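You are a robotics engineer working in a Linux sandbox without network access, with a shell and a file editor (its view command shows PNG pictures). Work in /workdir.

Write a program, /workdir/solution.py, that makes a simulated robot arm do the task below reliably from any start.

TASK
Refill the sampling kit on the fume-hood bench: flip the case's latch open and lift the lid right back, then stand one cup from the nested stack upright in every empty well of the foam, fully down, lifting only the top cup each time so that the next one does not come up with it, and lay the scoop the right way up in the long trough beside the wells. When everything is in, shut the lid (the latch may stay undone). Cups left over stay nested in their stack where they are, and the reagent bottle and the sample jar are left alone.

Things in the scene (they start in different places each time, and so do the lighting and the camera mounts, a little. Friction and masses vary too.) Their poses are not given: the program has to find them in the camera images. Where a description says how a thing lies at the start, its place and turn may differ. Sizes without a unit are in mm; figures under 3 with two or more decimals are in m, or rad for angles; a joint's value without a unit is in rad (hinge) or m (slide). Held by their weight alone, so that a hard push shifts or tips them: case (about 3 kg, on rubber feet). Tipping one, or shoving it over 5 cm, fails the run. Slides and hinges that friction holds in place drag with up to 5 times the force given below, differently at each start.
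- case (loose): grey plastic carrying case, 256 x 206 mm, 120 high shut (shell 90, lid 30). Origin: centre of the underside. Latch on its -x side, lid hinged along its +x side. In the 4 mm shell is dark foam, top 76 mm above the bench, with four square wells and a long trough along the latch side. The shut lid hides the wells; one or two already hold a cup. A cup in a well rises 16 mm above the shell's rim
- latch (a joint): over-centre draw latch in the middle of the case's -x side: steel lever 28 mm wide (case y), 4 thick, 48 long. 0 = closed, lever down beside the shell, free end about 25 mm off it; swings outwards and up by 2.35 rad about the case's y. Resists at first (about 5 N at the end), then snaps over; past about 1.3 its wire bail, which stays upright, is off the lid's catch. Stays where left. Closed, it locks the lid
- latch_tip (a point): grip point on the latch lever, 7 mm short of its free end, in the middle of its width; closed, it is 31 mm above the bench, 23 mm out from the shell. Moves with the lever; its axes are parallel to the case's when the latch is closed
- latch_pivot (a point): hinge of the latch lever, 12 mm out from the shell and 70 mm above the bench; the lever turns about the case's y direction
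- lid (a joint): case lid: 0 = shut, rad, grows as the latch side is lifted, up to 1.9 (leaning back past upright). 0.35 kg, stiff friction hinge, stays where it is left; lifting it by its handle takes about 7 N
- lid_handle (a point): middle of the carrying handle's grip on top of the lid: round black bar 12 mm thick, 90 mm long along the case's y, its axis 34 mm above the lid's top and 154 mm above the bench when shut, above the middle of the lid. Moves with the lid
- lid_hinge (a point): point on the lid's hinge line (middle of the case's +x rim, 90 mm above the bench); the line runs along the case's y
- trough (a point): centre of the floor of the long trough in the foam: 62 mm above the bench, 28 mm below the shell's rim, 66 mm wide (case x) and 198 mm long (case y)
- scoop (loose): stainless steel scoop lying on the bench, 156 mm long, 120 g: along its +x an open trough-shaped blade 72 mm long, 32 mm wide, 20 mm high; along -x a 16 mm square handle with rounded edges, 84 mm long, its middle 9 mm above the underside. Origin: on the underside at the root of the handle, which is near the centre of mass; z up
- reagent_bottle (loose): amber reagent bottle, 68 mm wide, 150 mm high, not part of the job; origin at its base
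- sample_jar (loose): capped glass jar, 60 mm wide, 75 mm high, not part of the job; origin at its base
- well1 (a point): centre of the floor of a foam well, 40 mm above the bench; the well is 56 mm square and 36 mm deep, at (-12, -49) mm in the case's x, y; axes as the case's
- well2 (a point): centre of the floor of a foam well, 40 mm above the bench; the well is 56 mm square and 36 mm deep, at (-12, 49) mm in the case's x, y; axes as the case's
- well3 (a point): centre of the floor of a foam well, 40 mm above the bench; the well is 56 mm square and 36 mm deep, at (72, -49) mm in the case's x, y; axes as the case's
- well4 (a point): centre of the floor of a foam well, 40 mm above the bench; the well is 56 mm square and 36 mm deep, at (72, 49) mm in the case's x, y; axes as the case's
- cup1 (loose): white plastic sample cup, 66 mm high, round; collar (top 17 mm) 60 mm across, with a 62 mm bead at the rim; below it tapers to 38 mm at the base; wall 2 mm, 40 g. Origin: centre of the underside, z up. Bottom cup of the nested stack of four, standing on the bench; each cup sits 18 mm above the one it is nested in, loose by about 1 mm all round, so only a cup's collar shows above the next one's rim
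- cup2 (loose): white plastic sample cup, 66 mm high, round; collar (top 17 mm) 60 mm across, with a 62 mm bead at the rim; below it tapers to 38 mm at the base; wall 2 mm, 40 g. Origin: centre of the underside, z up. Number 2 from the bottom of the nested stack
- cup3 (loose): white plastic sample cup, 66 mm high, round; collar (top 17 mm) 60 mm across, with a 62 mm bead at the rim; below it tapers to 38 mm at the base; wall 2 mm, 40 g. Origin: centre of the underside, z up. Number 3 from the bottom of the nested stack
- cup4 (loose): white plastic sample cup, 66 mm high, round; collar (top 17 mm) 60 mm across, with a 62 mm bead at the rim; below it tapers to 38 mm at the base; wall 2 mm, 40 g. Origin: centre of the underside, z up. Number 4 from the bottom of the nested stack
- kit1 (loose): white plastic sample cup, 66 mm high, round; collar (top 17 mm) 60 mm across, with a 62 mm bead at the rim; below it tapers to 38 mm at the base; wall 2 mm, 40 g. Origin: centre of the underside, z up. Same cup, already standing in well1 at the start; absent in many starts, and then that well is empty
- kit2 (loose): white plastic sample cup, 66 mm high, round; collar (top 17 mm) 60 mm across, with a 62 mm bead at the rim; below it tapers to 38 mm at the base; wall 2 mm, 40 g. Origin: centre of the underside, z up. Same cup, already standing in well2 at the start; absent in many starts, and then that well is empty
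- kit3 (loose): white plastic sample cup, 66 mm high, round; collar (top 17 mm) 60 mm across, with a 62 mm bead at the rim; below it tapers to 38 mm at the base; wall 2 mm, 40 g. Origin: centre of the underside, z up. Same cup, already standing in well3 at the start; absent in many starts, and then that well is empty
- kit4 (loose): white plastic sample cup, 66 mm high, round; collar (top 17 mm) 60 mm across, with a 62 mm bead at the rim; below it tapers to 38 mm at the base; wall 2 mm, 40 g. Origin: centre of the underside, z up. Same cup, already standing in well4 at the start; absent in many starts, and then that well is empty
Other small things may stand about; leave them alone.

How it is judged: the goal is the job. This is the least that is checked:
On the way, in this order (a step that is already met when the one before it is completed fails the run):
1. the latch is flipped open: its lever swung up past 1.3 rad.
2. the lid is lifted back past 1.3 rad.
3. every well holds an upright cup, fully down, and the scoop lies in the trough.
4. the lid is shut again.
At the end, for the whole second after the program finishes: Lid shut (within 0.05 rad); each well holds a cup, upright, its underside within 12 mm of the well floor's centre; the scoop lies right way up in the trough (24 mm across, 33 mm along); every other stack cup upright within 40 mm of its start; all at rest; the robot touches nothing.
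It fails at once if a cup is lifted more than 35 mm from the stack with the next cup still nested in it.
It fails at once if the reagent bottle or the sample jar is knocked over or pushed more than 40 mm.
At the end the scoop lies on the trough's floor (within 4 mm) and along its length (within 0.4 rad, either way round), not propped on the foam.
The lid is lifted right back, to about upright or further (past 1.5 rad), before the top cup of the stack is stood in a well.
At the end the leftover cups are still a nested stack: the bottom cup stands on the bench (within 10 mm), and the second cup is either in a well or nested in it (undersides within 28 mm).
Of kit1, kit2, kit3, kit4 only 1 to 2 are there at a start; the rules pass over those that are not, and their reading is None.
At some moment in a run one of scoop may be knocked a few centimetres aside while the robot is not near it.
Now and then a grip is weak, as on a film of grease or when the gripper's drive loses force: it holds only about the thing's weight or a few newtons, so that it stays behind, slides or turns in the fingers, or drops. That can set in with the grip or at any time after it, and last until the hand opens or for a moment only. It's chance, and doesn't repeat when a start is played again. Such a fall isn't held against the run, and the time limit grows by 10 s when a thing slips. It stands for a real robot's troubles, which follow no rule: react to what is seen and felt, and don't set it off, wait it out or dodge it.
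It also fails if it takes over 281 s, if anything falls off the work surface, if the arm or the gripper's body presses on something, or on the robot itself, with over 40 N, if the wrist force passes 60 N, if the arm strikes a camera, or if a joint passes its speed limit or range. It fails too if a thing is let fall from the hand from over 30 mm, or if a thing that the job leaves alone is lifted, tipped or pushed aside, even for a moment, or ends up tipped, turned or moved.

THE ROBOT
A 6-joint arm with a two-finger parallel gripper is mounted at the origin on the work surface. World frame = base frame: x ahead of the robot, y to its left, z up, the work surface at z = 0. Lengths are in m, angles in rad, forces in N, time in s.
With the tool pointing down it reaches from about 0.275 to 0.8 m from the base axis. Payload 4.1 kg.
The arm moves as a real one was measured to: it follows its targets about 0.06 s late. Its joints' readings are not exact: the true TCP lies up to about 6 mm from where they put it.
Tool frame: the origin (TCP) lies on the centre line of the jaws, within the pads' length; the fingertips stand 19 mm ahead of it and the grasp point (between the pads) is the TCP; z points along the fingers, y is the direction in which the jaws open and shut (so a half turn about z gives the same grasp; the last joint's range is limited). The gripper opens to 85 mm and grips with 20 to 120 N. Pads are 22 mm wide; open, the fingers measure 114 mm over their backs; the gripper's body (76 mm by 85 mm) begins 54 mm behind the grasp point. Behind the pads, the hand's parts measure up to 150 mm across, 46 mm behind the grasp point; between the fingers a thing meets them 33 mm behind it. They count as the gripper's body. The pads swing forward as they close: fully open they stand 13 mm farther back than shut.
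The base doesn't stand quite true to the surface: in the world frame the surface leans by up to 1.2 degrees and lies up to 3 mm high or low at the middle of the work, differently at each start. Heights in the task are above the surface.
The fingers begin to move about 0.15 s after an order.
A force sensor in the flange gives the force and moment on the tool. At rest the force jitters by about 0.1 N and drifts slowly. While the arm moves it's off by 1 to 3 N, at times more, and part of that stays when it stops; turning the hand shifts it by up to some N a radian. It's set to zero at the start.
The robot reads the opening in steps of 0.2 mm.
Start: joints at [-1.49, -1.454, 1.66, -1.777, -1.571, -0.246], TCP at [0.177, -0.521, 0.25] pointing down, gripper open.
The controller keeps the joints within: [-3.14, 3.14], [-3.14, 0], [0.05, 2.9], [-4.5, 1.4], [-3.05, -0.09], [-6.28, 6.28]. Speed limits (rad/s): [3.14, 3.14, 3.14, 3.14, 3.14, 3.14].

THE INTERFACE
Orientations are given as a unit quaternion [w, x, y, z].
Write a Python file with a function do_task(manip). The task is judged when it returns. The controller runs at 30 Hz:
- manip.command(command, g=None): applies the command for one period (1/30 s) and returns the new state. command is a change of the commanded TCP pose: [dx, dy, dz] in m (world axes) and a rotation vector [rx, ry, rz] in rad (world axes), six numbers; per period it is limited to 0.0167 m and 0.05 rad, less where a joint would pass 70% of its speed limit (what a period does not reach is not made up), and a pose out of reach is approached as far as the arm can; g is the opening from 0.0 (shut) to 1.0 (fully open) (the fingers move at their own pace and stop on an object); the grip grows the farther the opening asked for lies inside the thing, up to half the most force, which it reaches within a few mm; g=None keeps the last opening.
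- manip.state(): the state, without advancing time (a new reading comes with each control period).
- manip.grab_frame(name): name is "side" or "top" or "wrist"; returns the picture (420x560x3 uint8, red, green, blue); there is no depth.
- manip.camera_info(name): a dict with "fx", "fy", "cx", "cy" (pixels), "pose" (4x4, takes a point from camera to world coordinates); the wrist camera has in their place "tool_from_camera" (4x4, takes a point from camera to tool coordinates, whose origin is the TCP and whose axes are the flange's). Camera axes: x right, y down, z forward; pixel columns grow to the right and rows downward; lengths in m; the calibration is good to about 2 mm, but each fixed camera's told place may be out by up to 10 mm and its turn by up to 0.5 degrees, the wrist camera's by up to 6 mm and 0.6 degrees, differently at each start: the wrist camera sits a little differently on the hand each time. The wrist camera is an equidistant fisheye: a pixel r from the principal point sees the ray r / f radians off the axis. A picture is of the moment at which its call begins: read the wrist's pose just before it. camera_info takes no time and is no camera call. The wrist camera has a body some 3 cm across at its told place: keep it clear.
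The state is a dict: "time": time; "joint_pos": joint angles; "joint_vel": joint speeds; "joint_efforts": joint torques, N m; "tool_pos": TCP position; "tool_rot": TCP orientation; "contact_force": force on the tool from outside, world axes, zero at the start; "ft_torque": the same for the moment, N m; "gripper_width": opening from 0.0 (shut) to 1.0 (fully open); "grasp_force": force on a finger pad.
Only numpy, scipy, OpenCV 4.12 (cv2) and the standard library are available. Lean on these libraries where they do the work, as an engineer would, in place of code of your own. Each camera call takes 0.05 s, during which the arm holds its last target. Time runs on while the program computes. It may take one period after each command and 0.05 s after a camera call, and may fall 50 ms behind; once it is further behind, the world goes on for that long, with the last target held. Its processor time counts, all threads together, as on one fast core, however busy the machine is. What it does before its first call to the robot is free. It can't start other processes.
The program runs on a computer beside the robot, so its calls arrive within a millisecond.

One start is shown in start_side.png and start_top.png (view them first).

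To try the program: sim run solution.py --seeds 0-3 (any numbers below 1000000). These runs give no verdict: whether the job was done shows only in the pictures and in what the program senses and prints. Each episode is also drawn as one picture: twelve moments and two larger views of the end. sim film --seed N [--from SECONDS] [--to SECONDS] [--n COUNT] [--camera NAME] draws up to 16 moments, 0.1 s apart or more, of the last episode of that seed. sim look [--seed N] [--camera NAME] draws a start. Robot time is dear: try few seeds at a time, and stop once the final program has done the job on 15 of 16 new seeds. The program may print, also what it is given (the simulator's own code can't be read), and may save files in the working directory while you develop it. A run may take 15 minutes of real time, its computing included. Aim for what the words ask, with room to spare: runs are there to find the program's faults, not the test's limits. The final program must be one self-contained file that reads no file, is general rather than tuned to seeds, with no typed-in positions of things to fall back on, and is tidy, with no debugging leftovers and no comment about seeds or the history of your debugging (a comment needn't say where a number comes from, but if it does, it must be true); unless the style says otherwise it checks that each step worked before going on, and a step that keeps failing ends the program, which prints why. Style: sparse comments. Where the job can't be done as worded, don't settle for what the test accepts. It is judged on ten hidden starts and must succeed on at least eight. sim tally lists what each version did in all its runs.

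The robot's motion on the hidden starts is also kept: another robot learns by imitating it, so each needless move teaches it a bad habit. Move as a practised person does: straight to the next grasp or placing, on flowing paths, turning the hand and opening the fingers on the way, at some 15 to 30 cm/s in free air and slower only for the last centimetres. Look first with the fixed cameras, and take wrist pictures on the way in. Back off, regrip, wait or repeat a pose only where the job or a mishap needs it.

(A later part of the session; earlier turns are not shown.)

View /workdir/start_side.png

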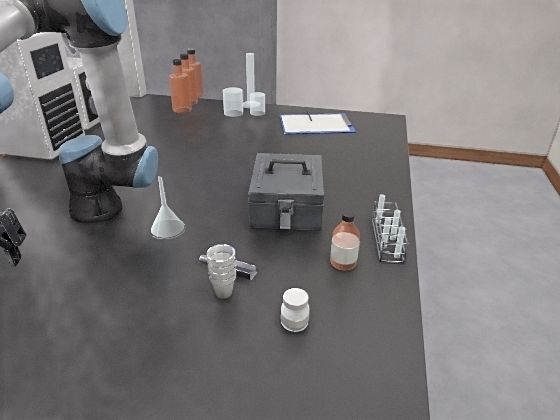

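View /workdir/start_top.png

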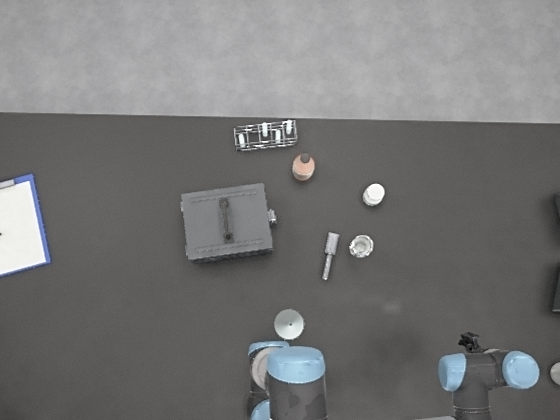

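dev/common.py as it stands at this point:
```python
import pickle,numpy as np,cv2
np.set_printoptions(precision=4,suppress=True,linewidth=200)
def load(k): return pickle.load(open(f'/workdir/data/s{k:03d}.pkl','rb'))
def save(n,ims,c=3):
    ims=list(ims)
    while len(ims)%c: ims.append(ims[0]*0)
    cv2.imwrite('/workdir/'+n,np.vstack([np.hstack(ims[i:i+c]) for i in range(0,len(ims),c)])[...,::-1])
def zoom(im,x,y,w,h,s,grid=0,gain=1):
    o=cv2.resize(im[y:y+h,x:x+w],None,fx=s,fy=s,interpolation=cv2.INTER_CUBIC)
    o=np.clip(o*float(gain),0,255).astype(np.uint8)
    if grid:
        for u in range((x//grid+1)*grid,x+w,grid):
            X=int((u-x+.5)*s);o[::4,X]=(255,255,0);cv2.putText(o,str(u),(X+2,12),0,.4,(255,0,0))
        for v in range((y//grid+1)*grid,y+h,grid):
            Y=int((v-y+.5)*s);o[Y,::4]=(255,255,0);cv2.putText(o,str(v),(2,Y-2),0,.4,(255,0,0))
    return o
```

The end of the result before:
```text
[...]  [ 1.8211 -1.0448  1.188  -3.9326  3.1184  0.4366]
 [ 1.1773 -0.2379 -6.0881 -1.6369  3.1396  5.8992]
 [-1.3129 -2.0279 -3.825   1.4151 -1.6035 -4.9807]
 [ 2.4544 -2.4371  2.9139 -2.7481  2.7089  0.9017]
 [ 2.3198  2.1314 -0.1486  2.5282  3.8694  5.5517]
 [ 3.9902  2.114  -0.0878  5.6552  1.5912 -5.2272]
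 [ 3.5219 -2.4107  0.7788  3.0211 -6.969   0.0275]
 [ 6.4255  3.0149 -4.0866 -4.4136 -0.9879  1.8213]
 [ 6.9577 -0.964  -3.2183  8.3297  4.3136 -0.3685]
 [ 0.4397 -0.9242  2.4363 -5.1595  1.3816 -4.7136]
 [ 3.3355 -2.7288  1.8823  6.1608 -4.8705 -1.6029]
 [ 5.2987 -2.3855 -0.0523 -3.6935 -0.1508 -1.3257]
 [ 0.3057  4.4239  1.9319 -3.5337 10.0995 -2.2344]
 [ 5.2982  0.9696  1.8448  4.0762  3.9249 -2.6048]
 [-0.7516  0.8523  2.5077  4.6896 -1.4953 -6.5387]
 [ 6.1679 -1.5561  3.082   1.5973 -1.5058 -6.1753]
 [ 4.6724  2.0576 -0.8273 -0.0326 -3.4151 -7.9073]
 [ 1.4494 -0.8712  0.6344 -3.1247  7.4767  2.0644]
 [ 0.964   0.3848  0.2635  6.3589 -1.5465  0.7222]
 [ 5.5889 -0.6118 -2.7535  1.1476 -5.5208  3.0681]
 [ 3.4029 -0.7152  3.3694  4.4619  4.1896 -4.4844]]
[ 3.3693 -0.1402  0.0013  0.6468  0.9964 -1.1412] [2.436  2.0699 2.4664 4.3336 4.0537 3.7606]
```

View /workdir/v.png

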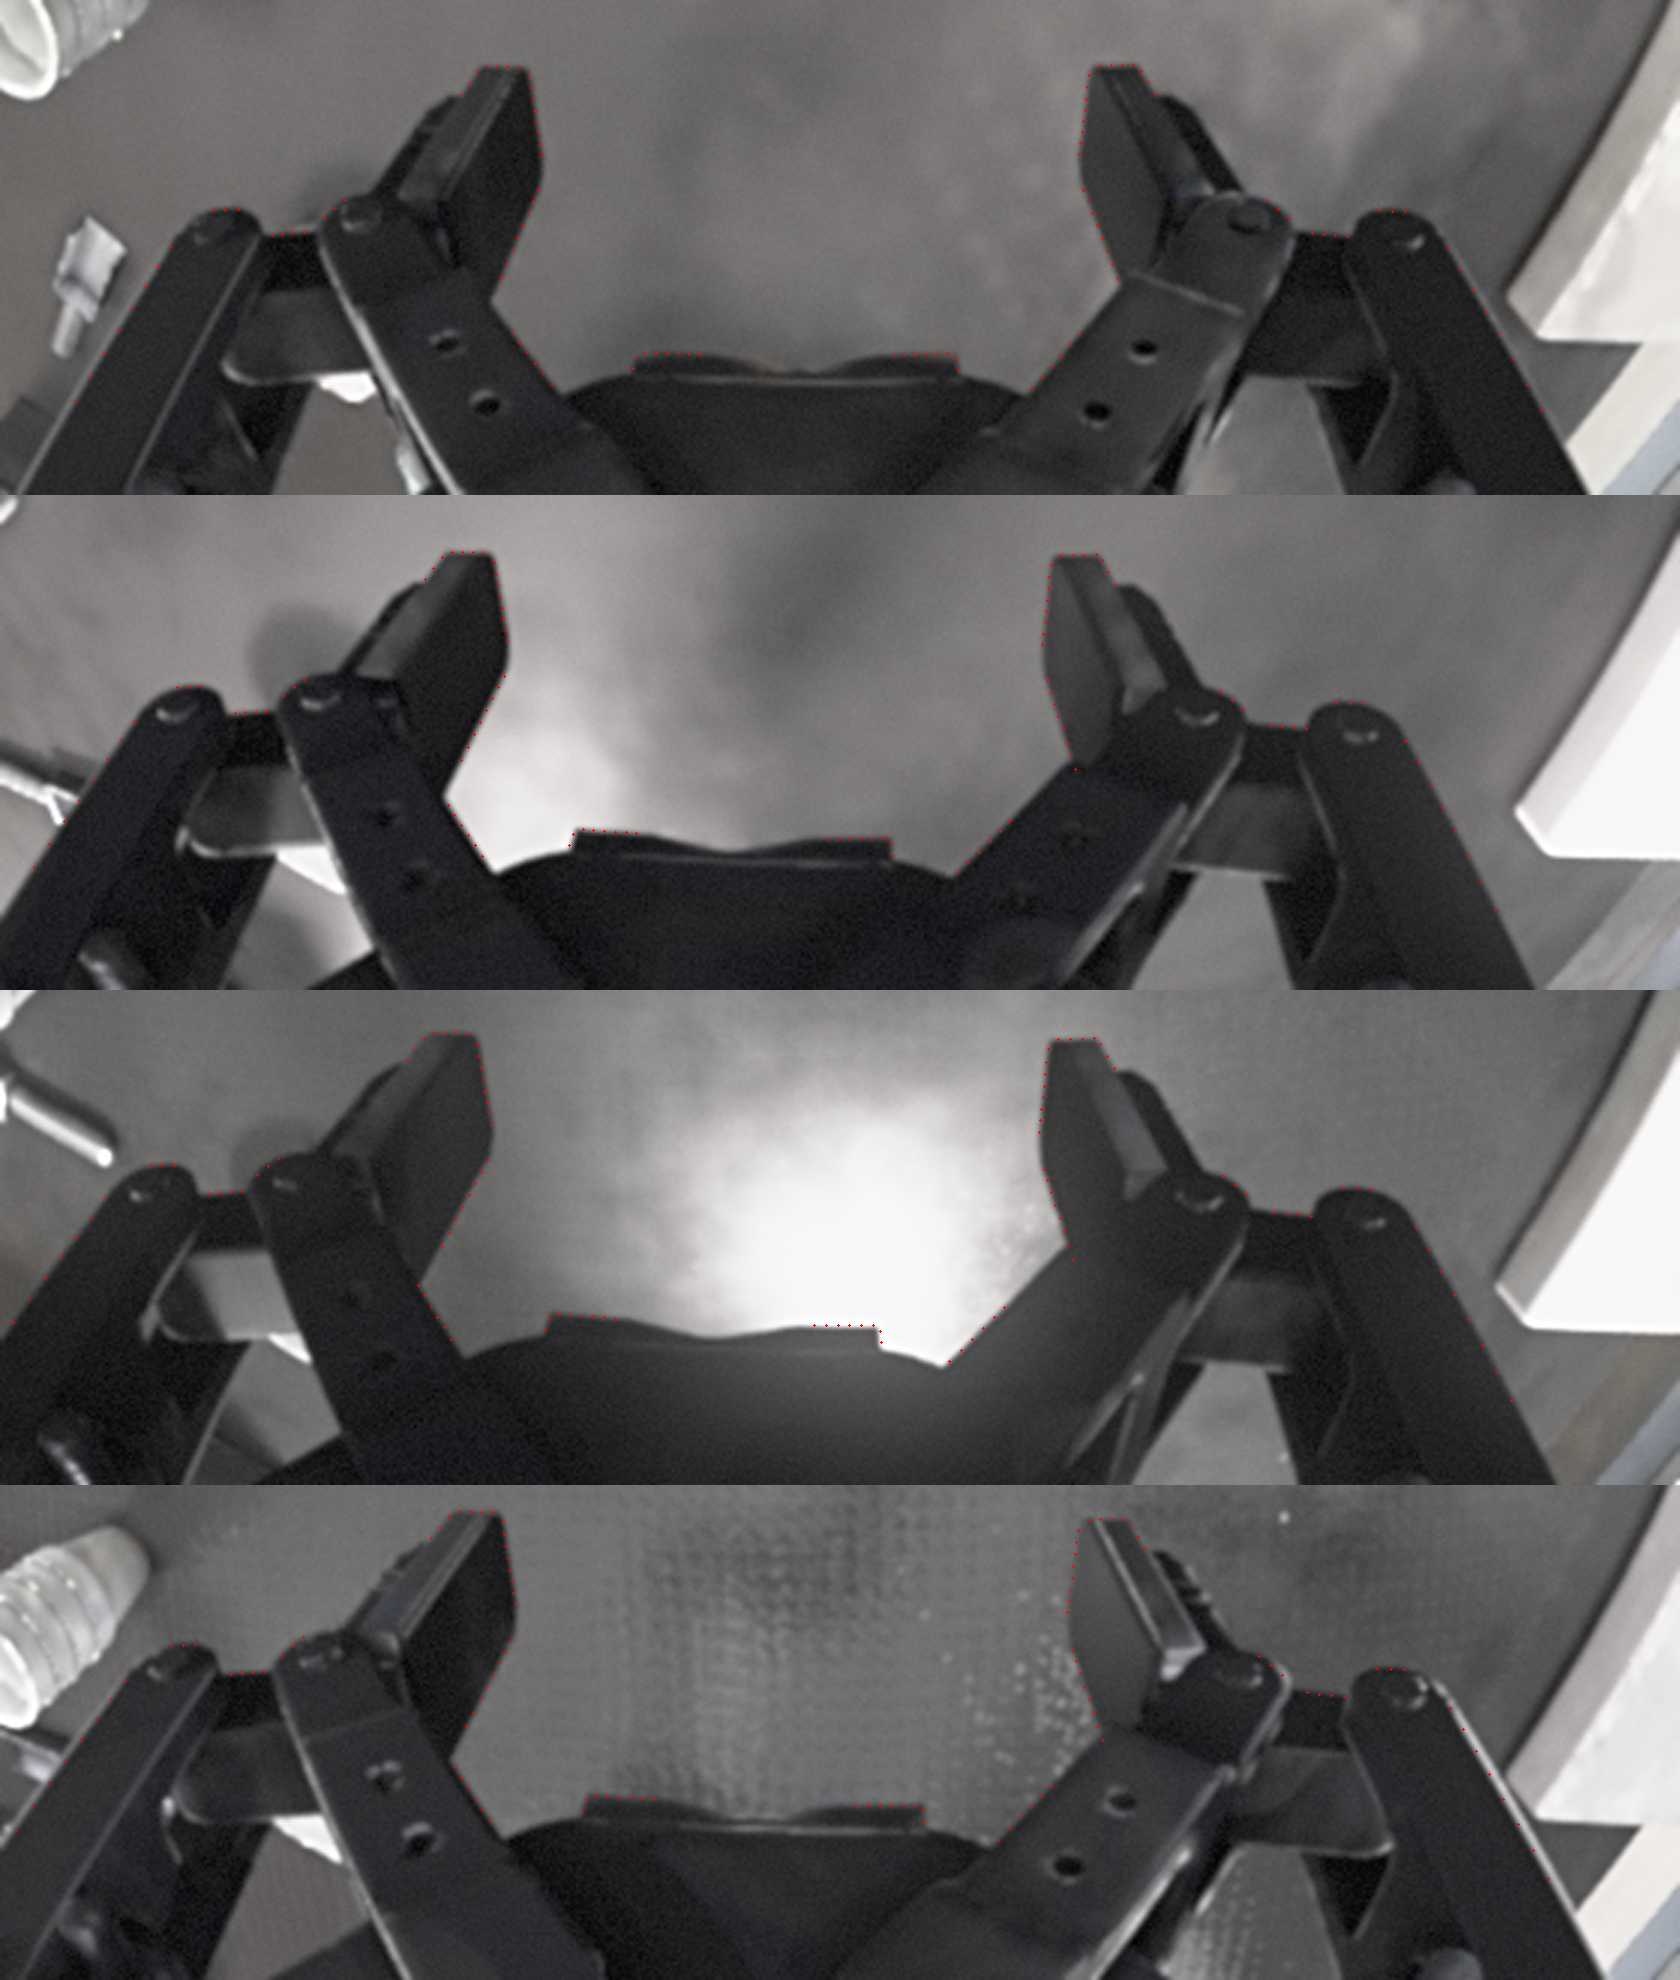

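```bash
cd /workdir/dev; cat > vis.py <<'E'
import cv2
import numpy as np
from scipy.spatial.transform import Rotation as Rot
MM=1e-3
cv2.setNumThreads(1)
def vec(*mm): return np.array(mm,float)*MM
def frame(p,R):
    T=np.eye(4);T[:3,:3]=R;T[:3,3]=p;return T
def rot(v): return cv2.Rodrigues(np.asarray(v,float))[0]
def rz(a): return rot([0,0,a])
def apply(T,P): return P@T[:3,:3].T+T[:3,3]
class View:
    def __init__(self,rgb,info,pose,fisheye=False):
        self.rgb,self.pose,self.fisheye=rgb,pose,fisheye
        self.grey=cv2.GaussianBlur(cv2.cvtColor(rgb,cv2.COLOR_RGB2GRAY).astype(np.float32),(0,0),.7)
        self.f=np.array([info['fx'],info['fy']]);self.c=np.array([info['cx'],info['cy']])
    @property
    def eye(self): return self.pose[:3,3]
    def project(self,P):
        Q=(P-self.eye)@self.pose[:3,:3]
        if not self.fisheye: return self.c+self.f*Q[...,:2]/Q[...,2:]
        r=np.hypot(Q[...,0],Q[...,1])+1e-12
        return self.c+self.f*Q[...,:2]*(np.arctan2(r,Q[...,2])/r)[...,None]
    def on_plane(self,uv,z):
        d=(np.asarray(uv,float)-self.c)/self.f
        if self.fisheye:
            a=np.linalg.norm(d);d=d*np.tan(a)/a
        d=self.pose[:3,:3]@np.r_[d,1]
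        return self.eye+d*(z-self.eye[2])/d[2]
    def sample(self,uv,img=None):
        uv=uv.astype(np.float32)
        return cv2.remap(self.grey if img is None else img,uv[...,0],uv[...,1],cv2.INTER_LINEAR,borderMode=cv2.BORDER_REPLICATE)
    def plan(self,centre,half,step,img=None):
        s=np.arange(-round(half/step),round(half/step)+1)*step
        P=centre+np.stack([*np.meshgrid(s,s),np.zeros((len(s),len(s)))],-1)
        return self.sample(self.project(P),img),P
def views(d): return [View(d[n][0],d[n][1],d[n][1]['pose']) for n in('top','side')]
E
cat > t1.py <<'E'
from common import *
from vis import *
ims=[]
for k in range(24):
    top,side=views(load(k))
    im,P=top.plan(np.array([.55,0,.0]),.42,.002,top.rgb)
    ims.append(im)
save('v.png',ims[:12],4);save('v2.png',ims[12:],4)
E
python3 t1.py
```

View /workdir/v2.png

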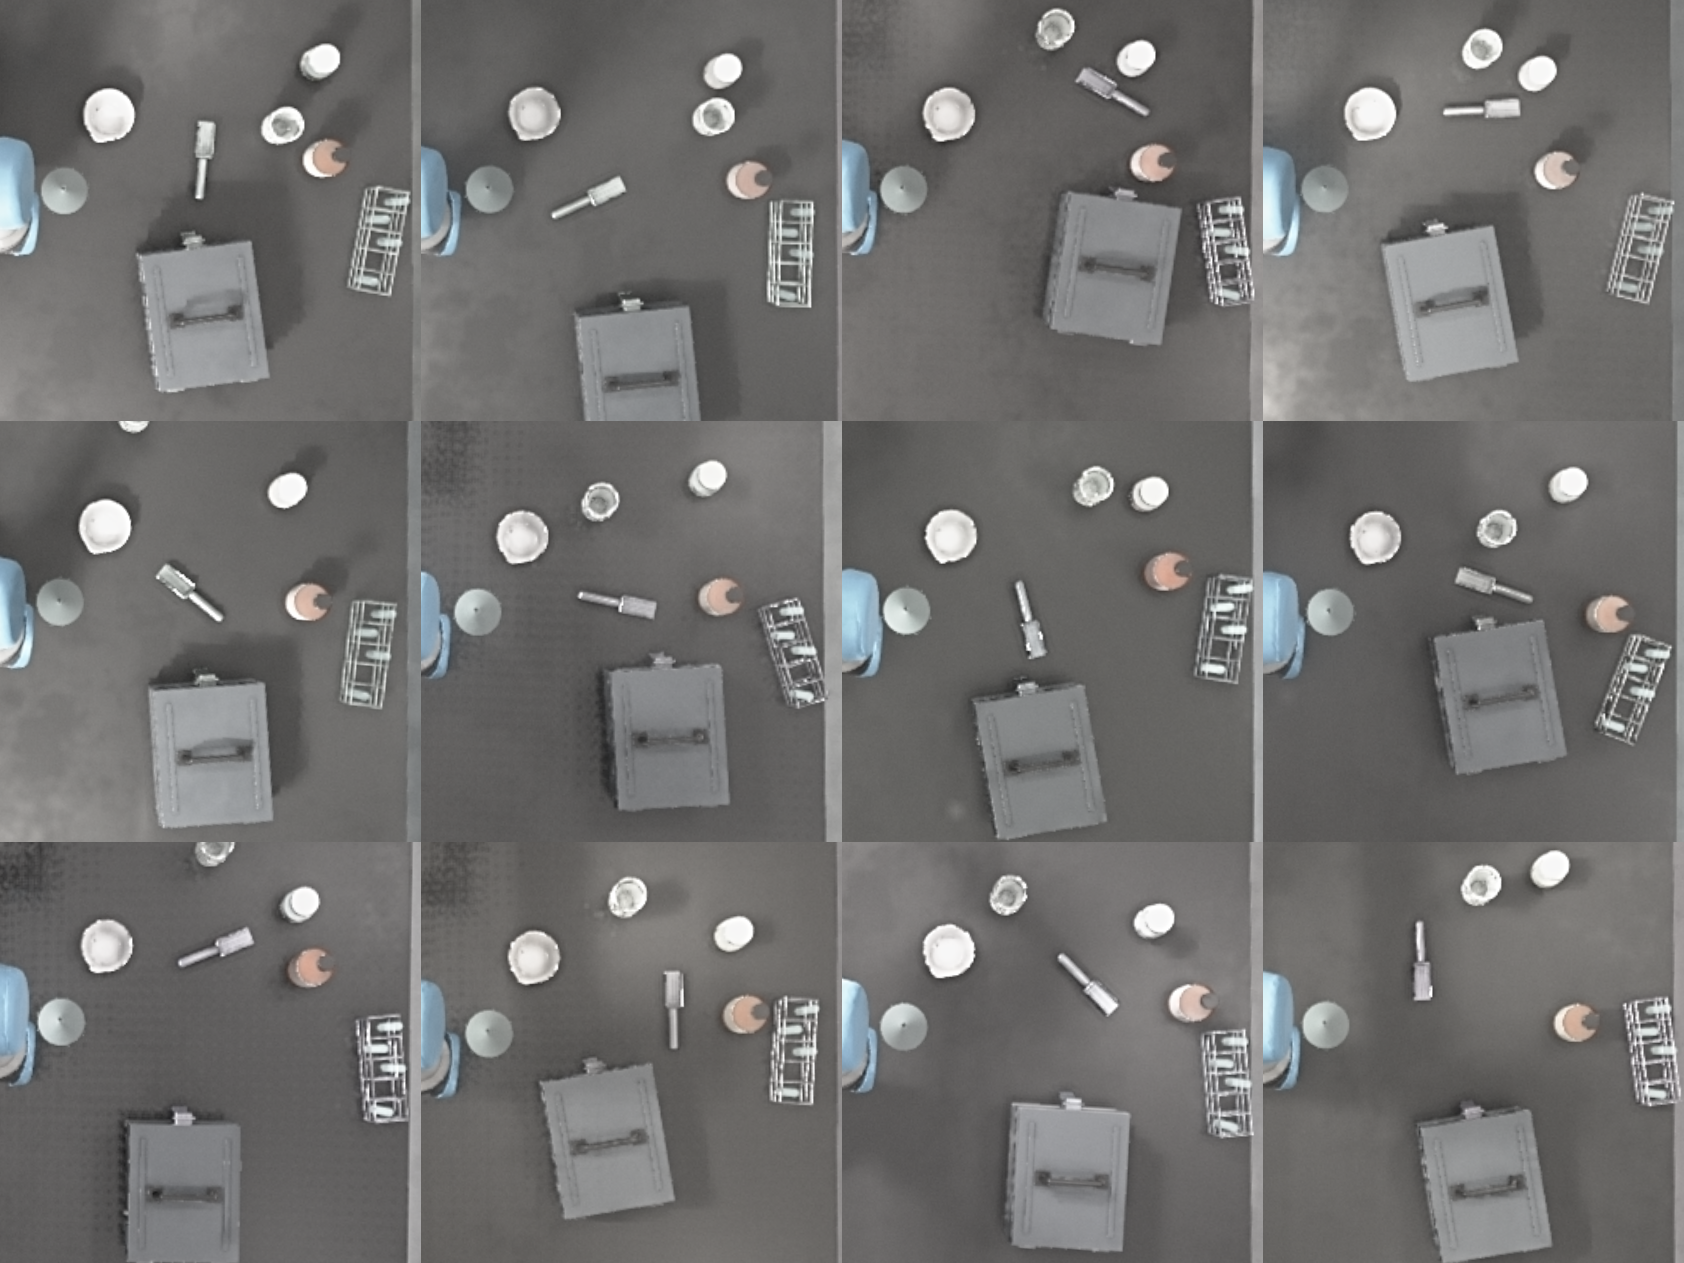

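```bash
cd /workdir/dev; cat >> vis.py <<'E'

def lines(*segs, step=6*MM):
    P,T=[],[]
    for a,b in segs:
        a,b=vec(*a),vec(*b);L=np.linalg.norm(b-a);n=max(2,round(L/step))
        P.append(a+np.outer((np.arange(n)+.5)/n,b-a));T.append(np.tile((b-a)/L,(n,1)))
    return np.vstack(P),np.vstack(T)

def sweep(img,cells,probes,yaws,step):
    """probes: list of (n,2) point sets; returns mean of img over each at every cell and yaw"""
    pad=int(max(np.linalg.norm(p,axis=1).max() for p in probes)/step)+2
    flat=np.pad(img,pad,mode='edge');w=flat.shape[1];flat=flat.ravel()
    at=(cells[:,0]+pad)*w+cells[:,1]+pad
    out=np.empty((len(probes),len(yaws),len(cells)),np.float32)
    for j,yaw in enumerate(yaws):
        R=rz(yaw)[:2,:2]
        for i,p in enumerate(probes):
            o=np.rint(p@R.T/step).astype(int)
            out[i,j]=flat[(o[:,1]*w+o[:,0])[:,None]+at].mean(0)
    return out
def row(x0,y0,x1,y1,n): return np.linspace([x0,y0],[x1,y1],n)*MM

def find_case(top):
    step=3*MM
    img,P=top.plan(vec(500,0,125),.5,step);img=np.log(img+10)
    dark=cv2.morphologyEx(img,cv2.MORPH_BLACKHAT,np.ones((11,11)))
    cells=np.argwhere(cv2.blur(dark,(3,3))>.1);cells=cells[cells.sum(1)%2==0]
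    yaws=np.arange(0,np.pi,.05)
    sides=[p for s in(1,-1) for d in(-5,5) for p in(row(s*(128+d),-90,s*(128+d),90,10),row(-110,s*(103+d),110,s*(103+d),10))]
    m=sweep(img,cells,sides+[row(0,-45,0,45,8),row(-22,-45,-22,45,5),row(22,-45,22,45,5),row(-80,-50,-80,50,5),row(80,-50,80,50,5)],yaws,step)
    edge=sum(np.minimum(abs(m[i]-m[i+2]),.2) for i in(0,1,4,5))
    score=edge+2*np.minimum(np.minimum(m[9],m[10])-m[8],.2)-m[9:].std(0)*3
    j,k=np.unravel_index(score.argmax(),score.shape)
    T=frame(P[tuple(cells[k])]*[1,1,0],rz(yaws[j]))
    g=np.array([[s*x,y,75] for s in(-1,1) for x in range(130,155,3) for y in range(-12,13,3)])*MM
    a,b=np.percentile(top.sample(top.project(apply(T,g)).reshape(2,-1,2)),85,axis=1)
    return (T if a>b else T@frame(0,rz(np.pi))),score.max(),a,b,len(cells)

def find_scoop(view,centre,half,step=3*MM):
    img,P=view.plan(centre,half,step)
    k=int(.05/step)|1
    lit=np.minimum(cv2.morphologyEx(np.log(img+10),cv2.MORPH_TOPHAT,np.ones((k,k))),.5)
    cells=np.argwhere(lit>.2);yaws=np.arange(0,2*np.pi,.07)
    m=sweep(lit,cells,[row(-78,0,-45,0,4),row(-38,0,-6,0,4),row(8,-11,66,-11,5),row(8,11,66,11,5),row(-80,16,-10,16,5),row(-80,-16,-10,-16,5),row(5,25,70,25,4),row(5,-25,70,-25,4),row(-93,-6,-93,6,2),row(81,-12,81,12,3)],yaws,step)
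    score=m[:4].mean(0)+m[:4].min(0)-m[4:].mean(0)*2
    j,k=np.unravel_index(score.argmax(),score.shape)
    return P[tuple(cells[k])],yaws[j],score.max(),len(cells)

def circle(r,z,a):
    return np.c_[r*np.cos(a),r*np.sin(a),np.full(len(a),z)],np.c_[-np.sin(a),np.cos(a),0*a]
def normals(view,P,T):
    u=view.project(P);d=view.project(P+T*1e-4)-u
    d/=np.linalg.norm(d,axis=1)[:,None]+1e-12
    return u,np.c_[d[:,1],-d[:,0]]
def stack_edges(view,p,n=4):
    d=view.eye-p;a=np.arctan2(d[1],d[0]);top=(66+18*(n-1))*MM
    parts=[circle(.031,top,np.arange(0,6.28,.2))]+[circle(.031,top-.018*i,a+np.arange(-1.2,1.21,.3)) for i in range(1,n)]
    P,T=lines(*[s for k in(1,-1) for s in(((0,19*k,0),(0,28*k,49)),((0,30*k,49),(0,30*k,top/MM)))])
    parts.append((P@rz(a).T,T@rz(a).T))
    P,T=map(np.vstack,zip(*parts))
    return P+p,T
def edge_score(view,P,T,reach):
    u,n=normals(view,P,T)
    s=np.arange(-reach,reach+1);sh=np.stack(np.meshgrid(s,s),-1).reshape(-1,1,2)
    e=np.minimum(abs(view.sample(u+sh+n)-view.sample(u+sh-n)),35).mean(1)
    return e.max(),sh[e.argmax(),0]
def blobs(top):
    step=3*MM
    rgb,P=top.plan(vec(500,0,0),.55,step,top.rgb)
    img=np.log(rgb.max(2).astype(np.float32)+10)
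    lit=cv2.morphologyEx(img,cv2.MORPH_TOPHAT,np.ones((45,45)))>.42
    m=cv2.morphologyEx(lit.astype(np.uint8),cv2.MORPH_CLOSE,np.ones((3,3)))
    cs,_=cv2.findContours(m,cv2.RETR_EXTERNAL,cv2.CHAIN_APPROX_SIMPLE);cv2.drawContours(m,cs,-1,1,-1)
    d=cv2.GaussianBlur(cv2.distanceTransform(m,cv2.DIST_L2,5),(0,0),1)*step
    pk=np.argwhere((d==cv2.dilate(d,np.ones((15,15))))&(d>.018))
    return [(P[i,j],d[i,j],np.median(rgb[i-5:i+6,j-5:j+6].reshape(-1,3),0)) for i,j in pk],m
E
cat > t1.py <<'E'
from common import *
from vis import *
import time
ims=[]
for k in range(24):
    top,side=views(load(k));t=time.time()
    T,*r=find_case(top);t1=time.time()
    p,y,*r2=find_scoop(top,vec(520,-50,10),.42);t2=time.time()
    bl,m=blobs(top)
    print(k,T[:2,3],round(np.arctan2(T[1,0],T[0,0]),2),np.array(r),p[:2],round(y,2),np.array(r2),round(t1-t,2),round(t2-t1,2))
    o=top.rgb.copy();sc=[]
    for q,r,c in bl:
        q2=top.on_plane(top.project(q),.085)*[1,1,0]
        if not .26<np.hypot(*q2[:2])<.85:continue
        s,sh=edge_score(side,*stack_edges(side,q2),9);sc.append((round(s,1),round(r*1000),q2[:2].round(3).tolist(),c.tolist()))
        cv2.circle(o,top.project(q).astype(int),3,(0,0,255),1)
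        if c[0]>c[2]*1.2:print('     bottle in case',apply(np.linalg.inv(T),top.on_plane(top.project(q),.075)))
    print('    ',[(float(a),b,c) for a,b,c,d in sorted(sc)[::-1]])
    cv2.circle(o,top.project(np.r_[max(sc)[2],.12]).astype(int),11,(0,255,0),1)
    for u in top.project(apply(T,lines(((-128,-103,120),(128,-103,120)),((-128,103,120),(128,103,120)),((-128,-103,120),(-128,103,120)))[0])):o[int(u[1]+.5),int(u[0]+.5)]=(255,0,0)
    cv2.line(o,top.project(p).astype(int),top.project(p+rz(y)[:,0]*.072).astype(int),(255,0,0))
    ims.append(o[100:350,130:440])
save('v.png',ims,5)
E
python3 t1.py
```

View /workdir/v.png

```text
0 [0.581 0.267] 1.4 [   1.0744  188.6604  144.4862 2920.    ] [ 0.547 -0.074] 4.27 [   0.9985 5149.    ] 0.08 0.07
     bottle in case [-0.3233 -0.2628  0.075 ]
     [(28.0, 32, [0.469, -0.372]), (16.200000762939453, 29, [0.782, -0.096]), (13.699999809265137, 30, [0.713, -0.284]), (13.199999809265137, 69, [0.574, 0.203]), (13.100000381469727, 49, [0.346, -0.19]), (10.600000381469727, 42, [0.258, -0.045]), (1.399999976158142, 39, [0.141, -0.523]), (0.800000011920929, 34, [-0.033, -0.477])]
1 [0.407 0.255] -1.39 [   1.0335  137.665   181.9206 2914.    ] [ 0.556 -0.032] 3.36 [   0.9749 5424.    ] 0.06 0.08
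     bottle in case [0.4017 0.2391 0.075 ]
     [(27.299999237060547, 33, [0.586, -0.271]), (20.200000762939453, 37, [0.822, 0.048]), (14.899999618530273, 66, [0.418, 0.191]), (13.399999618530273, 35, [0.794, 0.137]), (11.100000381469727, 19, [0.52, -0.034]), (10.100000381469727, 30, [0.691, -0.291]), (8.5, 27, [0.711, -0.097]), (7.300000190734863, 49, [0.335, -0.174]), (1.2000000476837158, 54, [0.116, -0.522])]
2 [0.599 0.051] 1.4 [   1.0656  161.4596  121.198  3025.    ] [ 0.607 -0.188] 3.22 [   0.9836 5122.    ] 0.06 0.06
     bottle in case [-0.0732 -0.1662  0.075 ]
     [(28.799999237060547, 32, [0.468, -0.306]), (25.600000381469727, 39, [0.83, -0.118]), (25.0, 43, [0.841, -0.072]), (14.5, 30, [0.69, -0.271]), (14.399999618530273, 35, [0.747, -0.049]), (13.300000190734863, 49, [0.351, -0.189]), (12.699999809265137, 61, [0.579, -0.021]), (11.100000381469727, 36, [0.554, 0.156]), (11.100000381469727, 36, [0.545, 0.127]), (10.0, 43, [0.263, -0.043]), (9.199999809265137, 22, [0.511, 0.076]), (1.7000000476837158, 43, [0.146, -0.522]), (1.0, 49, [-0.033, -0.488])]
3 [0.566 0.168] 1.6 [   1.0389  154.0842  138.6679 2448.    ] [ 0.628 -0.05 ] 0.84 [   0.9715 4792.    ] 0.07 0.05
     bottle in case [-0.282  -0.1438  0.075 ]
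     [(29.600000381469727, 32, [0.416, -0.169]), (22.5, 37, [0.838, -0.058]), (20.799999237060547, 42, [0.829, -0.004]), (14.199999809265137, 30, [0.749, -0.3]), (12.600000381469727, 60, [0.564, 0.096]), (12.600000381469727, 30, [0.715, -0.109]), (11.699999809265137, 22, [0.51, 0.278]), (9.899999618530273, 59, [0.524, 0.096]), (1.5, 26, [0.157, -0.522]), (1.2000000476837158, 43, [-0.034, -0.517]), (1.2000000476837158, 43, [-0.034, -0.519]), (1.2000000476837158, 43, [-0.034, -0.522]), (1.0, 20, [0.103, -0.522])]
4 [0.518 0.252] 1.4 [   1.0995  165.9441  135.772  3401.    ] [ 0.433 -0.065] 0.42 [   0.9968 5821.    ] 0.07 0.07
     bottle in case [-0.2947 -0.2668  0.075 ]
     [(25.0, 31, [0.5, -0.234]), (18.399999618530273, 38, [0.833, -0.041]), (14.100000381469727, 62, [0.514, 0.182]), (13.399999618530273, 30, [0.688, -0.331]), (12.899999618530273, 50, [0.483, 0.344]), (11.5, 30, [0.728, -0.083]), (11.399999618530273, 50, [0.526, 0.338]), (3.0, 42, [0.121, -0.522])]
5 [0.62  0.114] -1.74 [   1.023   112.2676  143.233  2884.    ] [ 0.628 -0.128] 1.05 [   0.9729 5195.    ] 0.05 0.05
     bottle in case [0.1652 0.1577 0.075 ]
     [(21.299999237060547, 32, [0.383, -0.235]), (20.399999618530273, 43, [0.838, -0.07]), (20.100000381469727, 43, [0.835, -0.072]), (15.399999618530273, 30, [0.699, -0.266]), (14.399999618530273, 37, [0.744, -0.075]), (10.0, 110, [0.63, 0.098]), (1.399999976158142, 50, [0.121, -0.522]), (1.0, 31, [-0.033, -0.488])]
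6 [0.56  0.096] 1.5 [   1.0611  182.1215  123.2541 2979.    ] [ 0.601 -0.146] 2.03 [   0.9621 4667.    ] 0.08 0.07
     bottle in case [-0.1826 -0.1773  0.075 ]
     [(29.299999237060547, 31, [0.362, -0.241]), (23.100000381469727, 43, [0.838, -0.004]), (15.699999809265137, 30, [0.744, -0.323]), (13.800000190734863, 43, [0.254, -0.055]), (13.399999618530273, 25, [0.721, -0.098]), (13.199999809265137, 51, [0.53, 0.019]), (11.800000190734863, 52, [0.516, 0.178]), (2.4000000953674316, 23, [0.134, -0.523])]
7 [0.587 0.111] 1.4 [   1.079   161.5679  136.0957 3310.    ] [ 0.697 -0.185] 1.33 [   0.8875 5046.    ] 0.09 0.08
     bottle in case [-0.1325 -0.1666  0.075 ]
     [(28.600000381469727, 32, [0.469, -0.367]), (20.899999618530273, 44, [0.837, 0.095]), (14.699999809265137, 22, [0.725, -0.048]), (14.199999809265137, 29, [0.74, -0.31]), (14.100000381469727, 48, [0.341, -0.196]), (11.399999618530273, 43, [0.256, -0.054]), (8.899999618530273, 106, [0.586, 0.086]), (6.5, 40, [0.148, -0.523])]
8 [0.524 0.096] 1.65 [   1.0302  182.3701  117.2276 3235.    ] [ 0.532 -0.176] 2.52 [   0.9825 5114.    ] 0.09 0.08
     bottle in case [-0.2453 -0.212   0.075 ]
     [(28.100000381469727, 32, [0.39, -0.35]), (14.0, 29, [0.675, -0.288]), (13.100000381469727, 49, [0.342, -0.196]), (12.300000190734863, 44, [0.256, -0.051]), (11.600000381469727, 23, [0.752, -0.131]), (10.399999618530273, 54, [0.478, 0.171]), (10.300000190734863, 55, [0.507, 0.174]), (7.800000190734863, 32, [0.456, 0.029]), (2.0, 26, [0.117, -0.521])]
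9 [0.596 0.186] 1.65 [   1.0353  179.0272  132.4029 2793.    ] [ 0.472 -0.047] 3.5 [   0.9848 5101.    ] 0.08 0.08
     bottle in case [-0.2649 -0.1207  0.075 ]
     [(28.600000381469727, 33, [0.621, -0.219]), (13.5, 27, [0.735, -0.068]), (13.300000190734863, 30, [0.695, -0.29]), (12.5, 57, [0.564, 0.109]), (11.800000190734863, 58, [0.609, 0.114]), (10.300000190734863, 49, [0.353, -0.188]), (9.800000190734863, 47, [0.541, 0.265]), (8.0, 43, [0.267, -0.042]), (2.299999952316284, 38, [0.125, -0.521]), (1.7999999523162842, 38, [-0.032, -0.501])]
10 [0.53  0.168] 1.4 [   1.0841  158.5476  129.6611 2486.    ] [ 0.451 -0.128] 4.97 [   0.9964 4968.    ] 0.08 0.09
     bottle in case [-0.2645 -0.2397  0.075 ]
     [(27.700000762939453, 32, [0.442, -0.315]), (23.399999618530273, 44, [0.844, -0.044]), (20.0, 43, [0.841, 0.007]), (16.399999618530273, 30, [0.704, -0.304]), (11.5, 58, [0.525, 0.095]), (10.199999809265137, 28, [0.719, -0.133]), (1.2999999523162842, 48, [0.112, -0.523])]
11 [0.578 0.168] 1.4 [   1.0666  198.56    143.5242 3360.    ] [ 0.622 -0.194] 3.22 [   0.963 6562.   ] 0.1 0.12
     bottle in case [-0.25   -0.1474  0.075 ]
     [(25.899999618530273, 31, [0.584, -0.365]), (23.700000762939453, 43, [0.821, 0.051]), (22.700000762939453, 42, [0.829, 0.025]), (20.200000762939453, 42, [0.803, 0.102]), (14.899999618530273, 29, [0.69, -0.262]), (12.600000381469727, 48, [0.328, -0.191]), (11.5, 65, [0.573, 0.099]), (10.5, 25, [0.524, 0.29]), (10.300000190734863, 32, [0.513, 0.245]), (8.800000190734863, 28, [0.678, -0.103]), (2.5, 37, [0.125, -0.522]), (1.7999999523162842, 32, [-0.034, -0.51])]
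12 [0.512 0.198] 1.5 [   1.053   172.5342  164.6555 2669.    ] [ 0.535 -0.11 ] 4.83 [   0.985 5348.   ] 0.09 0.09
     bottle in case [-0.275 -0.249  0.075]
     [(24.100000381469727, 34, [0.678, -0.162]), (15.0, 29, [0.744, -0.281]), (12.199999809265137, 113, [0.519, 0.18]), (11.100000381469727, 28, [0.738, -0.093]), (10.399999618530273, 49, [0.342, -0.181]), (1.399999976158142, 43, [0.131, -0.52]), (1.2999999523162842, 40, [-0.034, -0.495])]
13 [0.545 0.315] 1.4 [   1.1152  171.1264  142.1916 2606.    ] [ 0.466 -0.023] 5.81 [   0.9999 5639.    ] 0.1 0.09
     bottle in case [-0.333 -0.265  0.075]
     [(25.100000381469727, 34, [0.698, -0.18]), (22.100000381469727, 44, [0.841, 0.085]), (21.899999618530273, 44, [0.841, 0.082]), (17.600000381469727, 43, [0.838, 0.139]), (15.399999618530273, 29, [0.71, -0.266]), (13.699999809265137, 38, [0.49, 0.398]), (13.699999809265137, 28, [0.747, -0.058]), (10.5, 61, [0.553, 0.247]), (10.199999809265137, 48, [0.354, -0.186]), (2.0, 52, [0.12, -0.522]), (1.100000023841858, 28, [-0.031, -0.485])]
14 [0.647 0.105] 1.75 [   1.017   161.7434  134.452  3066.    ] [ 0.664 -0.236] 3.71 [   0.9546 5295.    ] 0.09 0.08
     bottle in case [-0.2022 -0.0307  0.075 ]
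     [(23.0, 33, [0.542, -0.347]), (16.700000762939453, 27, [0.71, -0.088]), (16.200000762939453, 31, [0.696, -0.29]), (10.600000381469727, 48, [0.337, -0.182]), (9.800000190734863, 113, [0.656, 0.1]), (6.5, 18, [0.634, -0.236]), (2.0999999046325684, 42, [0.121, -0.521]), (1.5, 29, [-0.033, -0.521])]
15 [0.482 0.168] 1.4 [   1.101   204.5306  170.485  2181.    ] [ 0.571 -0.203] 6.23 [   0.9839 4792.    ] 0.08 0.08
     [(25.200000762939453, 33, [0.556, -0.312]), (22.0, 43, [0.844, 0.098]), (14.300000190734863, 62, [0.479, 0.101]), (14.100000381469727, 30, [0.653, -0.261]), (13.300000190734863, 27, [0.679, -0.076]), (10.800000190734863, 48, [0.34, -0.184]), (1.600000023841858, 49, [0.129, -0.523]), (1.2999999523162842, 28, [-0.034, -0.497])]
16 [0.53  0.228] -1.64 [   0.9801  160.2251  164.7664 2616.    ] [ 0.505 -0.08 ] 3.85 [   0.9143 4885.    ] 0.06 0.06
     bottle in case [0.2697 0.2    0.075 ]
     [(26.600000381469727, 32, [0.397, -0.425]), (20.600000381469727, 37, [0.836, -0.021]), (19.299999237060547, 43, [0.833, 0.045]), (18.399999618530273, 43, [0.83, 0.073]), (15.199999809265137, 24, [0.622, 0.29]), (14.300000190734863, 31, [0.682, -0.269]), (14.199999809265137, 63, [0.528, 0.162]), (12.800000190734863, 28, [0.708, -0.055]), (10.800000190734863, 50, [0.334, -0.2]), (10.5, 55, [0.582, 0.153]), (7.599999904632568, 19, [0.485, -0.083]), (1.2999999523162842, 34, [0.118, -0.522])]
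17 [0.602 0.198] 1.55 [   0.9619  159.76    123.1503 2636.    ] [ 0.523 -0.056] 0.21 [   0.9963 5755.    ] 0.06 0.06
     bottle in case [-0.26   -0.0971  0.075 ]
     [(27.5, 32, [0.478, -0.249]), (17.299999237060547, 33, [0.831, 0.016]), (14.100000381469727, 48, [0.329, -0.18]), (13.899999618530273, 25, [0.691, -0.064]), (13.699999809265137, 29, [0.683, -0.294]), (13.100000381469727, 59, [0.597, 0.124]), (12.399999618530273, 22, [0.697, 0.295]), (10.600000381469727, 49, [0.609, 0.284]), (10.399999618530273, 21, [0.685, 0.084]), (2.5999999046325684, 39, [0.119, -0.522])]
18 [0.503 0.243] 1.4 [   1.0563  163.3155  129.7176 3920.    ] [ 0.502 -0.02 ] 1.33 [   0.9667 4884.    ] 0.07 0.05
     bottle in case [-0.3105 -0.2951  0.075 ]
     [(25.100000381469727, 32, [0.618, -0.281]), (17.0, 30, [0.718, -0.264]), (13.399999618530273, 43, [0.464, 0.332]), (12.5, 18, [0.501, 0.03]), (11.699999809265137, 61, [0.49, 0.178]), (11.600000381469727, 27, [0.738, -0.113]), (10.5, 48, [0.342, -0.184]), (2.4000000953674316, 47, [0.143, -0.517]), (1.7000000476837158, 49, [-0.034, -0.477])]
19 [0.578 0.12 ] 1.4 [   1.0959  155.2877  130.9565 2294.    ] [ 0.586 -0.092] 3.5 [   0.9823 4906.    ] 0.06 0.05
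     bottle in case [-0.1188 -0.2276  0.075 ]
     [(28.5, 32, [0.582, -0.198]), (21.700000762939453, 42, [0.844, 0.09]), (19.600000381469727, 40, [0.822, 0.144]), (17.5, 26, [0.779, -0.036]), (13.699999809265137, 30, [0.716, -0.281]), (11.600000381469727, 48, [0.352, -0.181]), (10.199999809265137, 109, [0.588, 0.141]), (10.199999809265137, 42, [0.263, -0.039]), (1.7000000476837158, 47, [0.147, -0.517]), (1.0, 44, [-0.033, -0.457])]
20 [0.479 0.267] 1.6 [   1.0501  184.729   125.322  3344.    ] [ 0.559 -0.206] 5.88 [   0.9926 5278.    ] 0.06 0.06
     bottle in case [-0.4273 -0.2276  0.075 ]
     [(29.100000381469727, 32, [0.548, -0.397]), (17.200000762939453, 29, [0.708, -0.281]), (15.0, 48, [0.337, -0.201]), (14.699999809265137, 61, [0.477, 0.195]), (12.800000190734863, 25, [0.716, -0.152]), (12.199999809265137, 50, [0.428, 0.349]), (1.399999976158142, 31, [-0.033, -0.52])]
21 [0.491 0.171] 1.4 [   1.1301  146.7443  122.0133 2726.    ] [ 0.634 -0.089] 4.69 [   0.9752 4992.    ] 0.1 0.09
     bottle in case [-0.1918 -0.2928  0.075 ]
     [(24.399999618530273, 32, [0.533, -0.295]), (21.899999618530273, 43, [0.847, -0.002]), (19.200000762939453, 43, [0.847, 0.038]), (15.399999618530273, 30, [0.73, -0.224]), (13.199999809265137, 111, [0.496, 0.186]), (12.899999618530273, 29, [0.744, -0.067]), (12.300000190734863, 49, [0.354, -0.178]), (10.0, 42, [0.266, -0.033]), (2.5, 40, [0.12, -0.52])]
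22 [0.56 0.24] 1.6 [   0.8252  201.974   114.741  2640.    ] [ 0.619 -0.134] 0.77 [   0.991 4805.   ] 0.11 0.09
     bottle in case [-0.3417 -0.2206  0.075 ]
     [(27.200000762939453, 31, [0.454, -0.302]), (15.800000190734863, 53, [0.613, 0.324]), (15.300000190734863, 30, [0.73, -0.251]), (14.0, 30, [0.787, -0.095]), (13.800000190734863, 48, [0.337, -0.194]), (10.5, 55, [0.517, 0.315]), (9.5, 34, [0.5, 0.165]), (9.100000381469727, 34, [0.5, 0.162])]
23 [0.551 0.255] 1.4 [   1.098   161.5367  144.81   2544.    ] [ 0.445 -0.176] 1.47 [   0.9801 4843.    ] 0.11 0.09
     bottle in case [-0.276  -0.2181  0.075 ]
     [(29.799999237060547, 33, [0.554, -0.322]), (14.600000381469727, 30, [0.682, -0.347]), (13.899999618530273, 27, [0.716, -0.054]), (10.399999618530273, 112, [0.562, 0.274]), (10.0, 112, [0.557, 0.234]), (1.2999999523162842, 25, [0.126, -0.521]), (1.2000000476837158, 31, [-0.033, -0.518]), (1.100000023841858, 31, [-0.033, -0.521])]
numpy/_core/fromnumeric.py:3860: RuntimeWarning: Mean of empty slice.
  return _methods._mean(a, axis=axis, dtype=dtype,
numpy/_core/_methods.py:136: RuntimeWarning: invalid value encountered in divide
  ret = um.true_divide(
```

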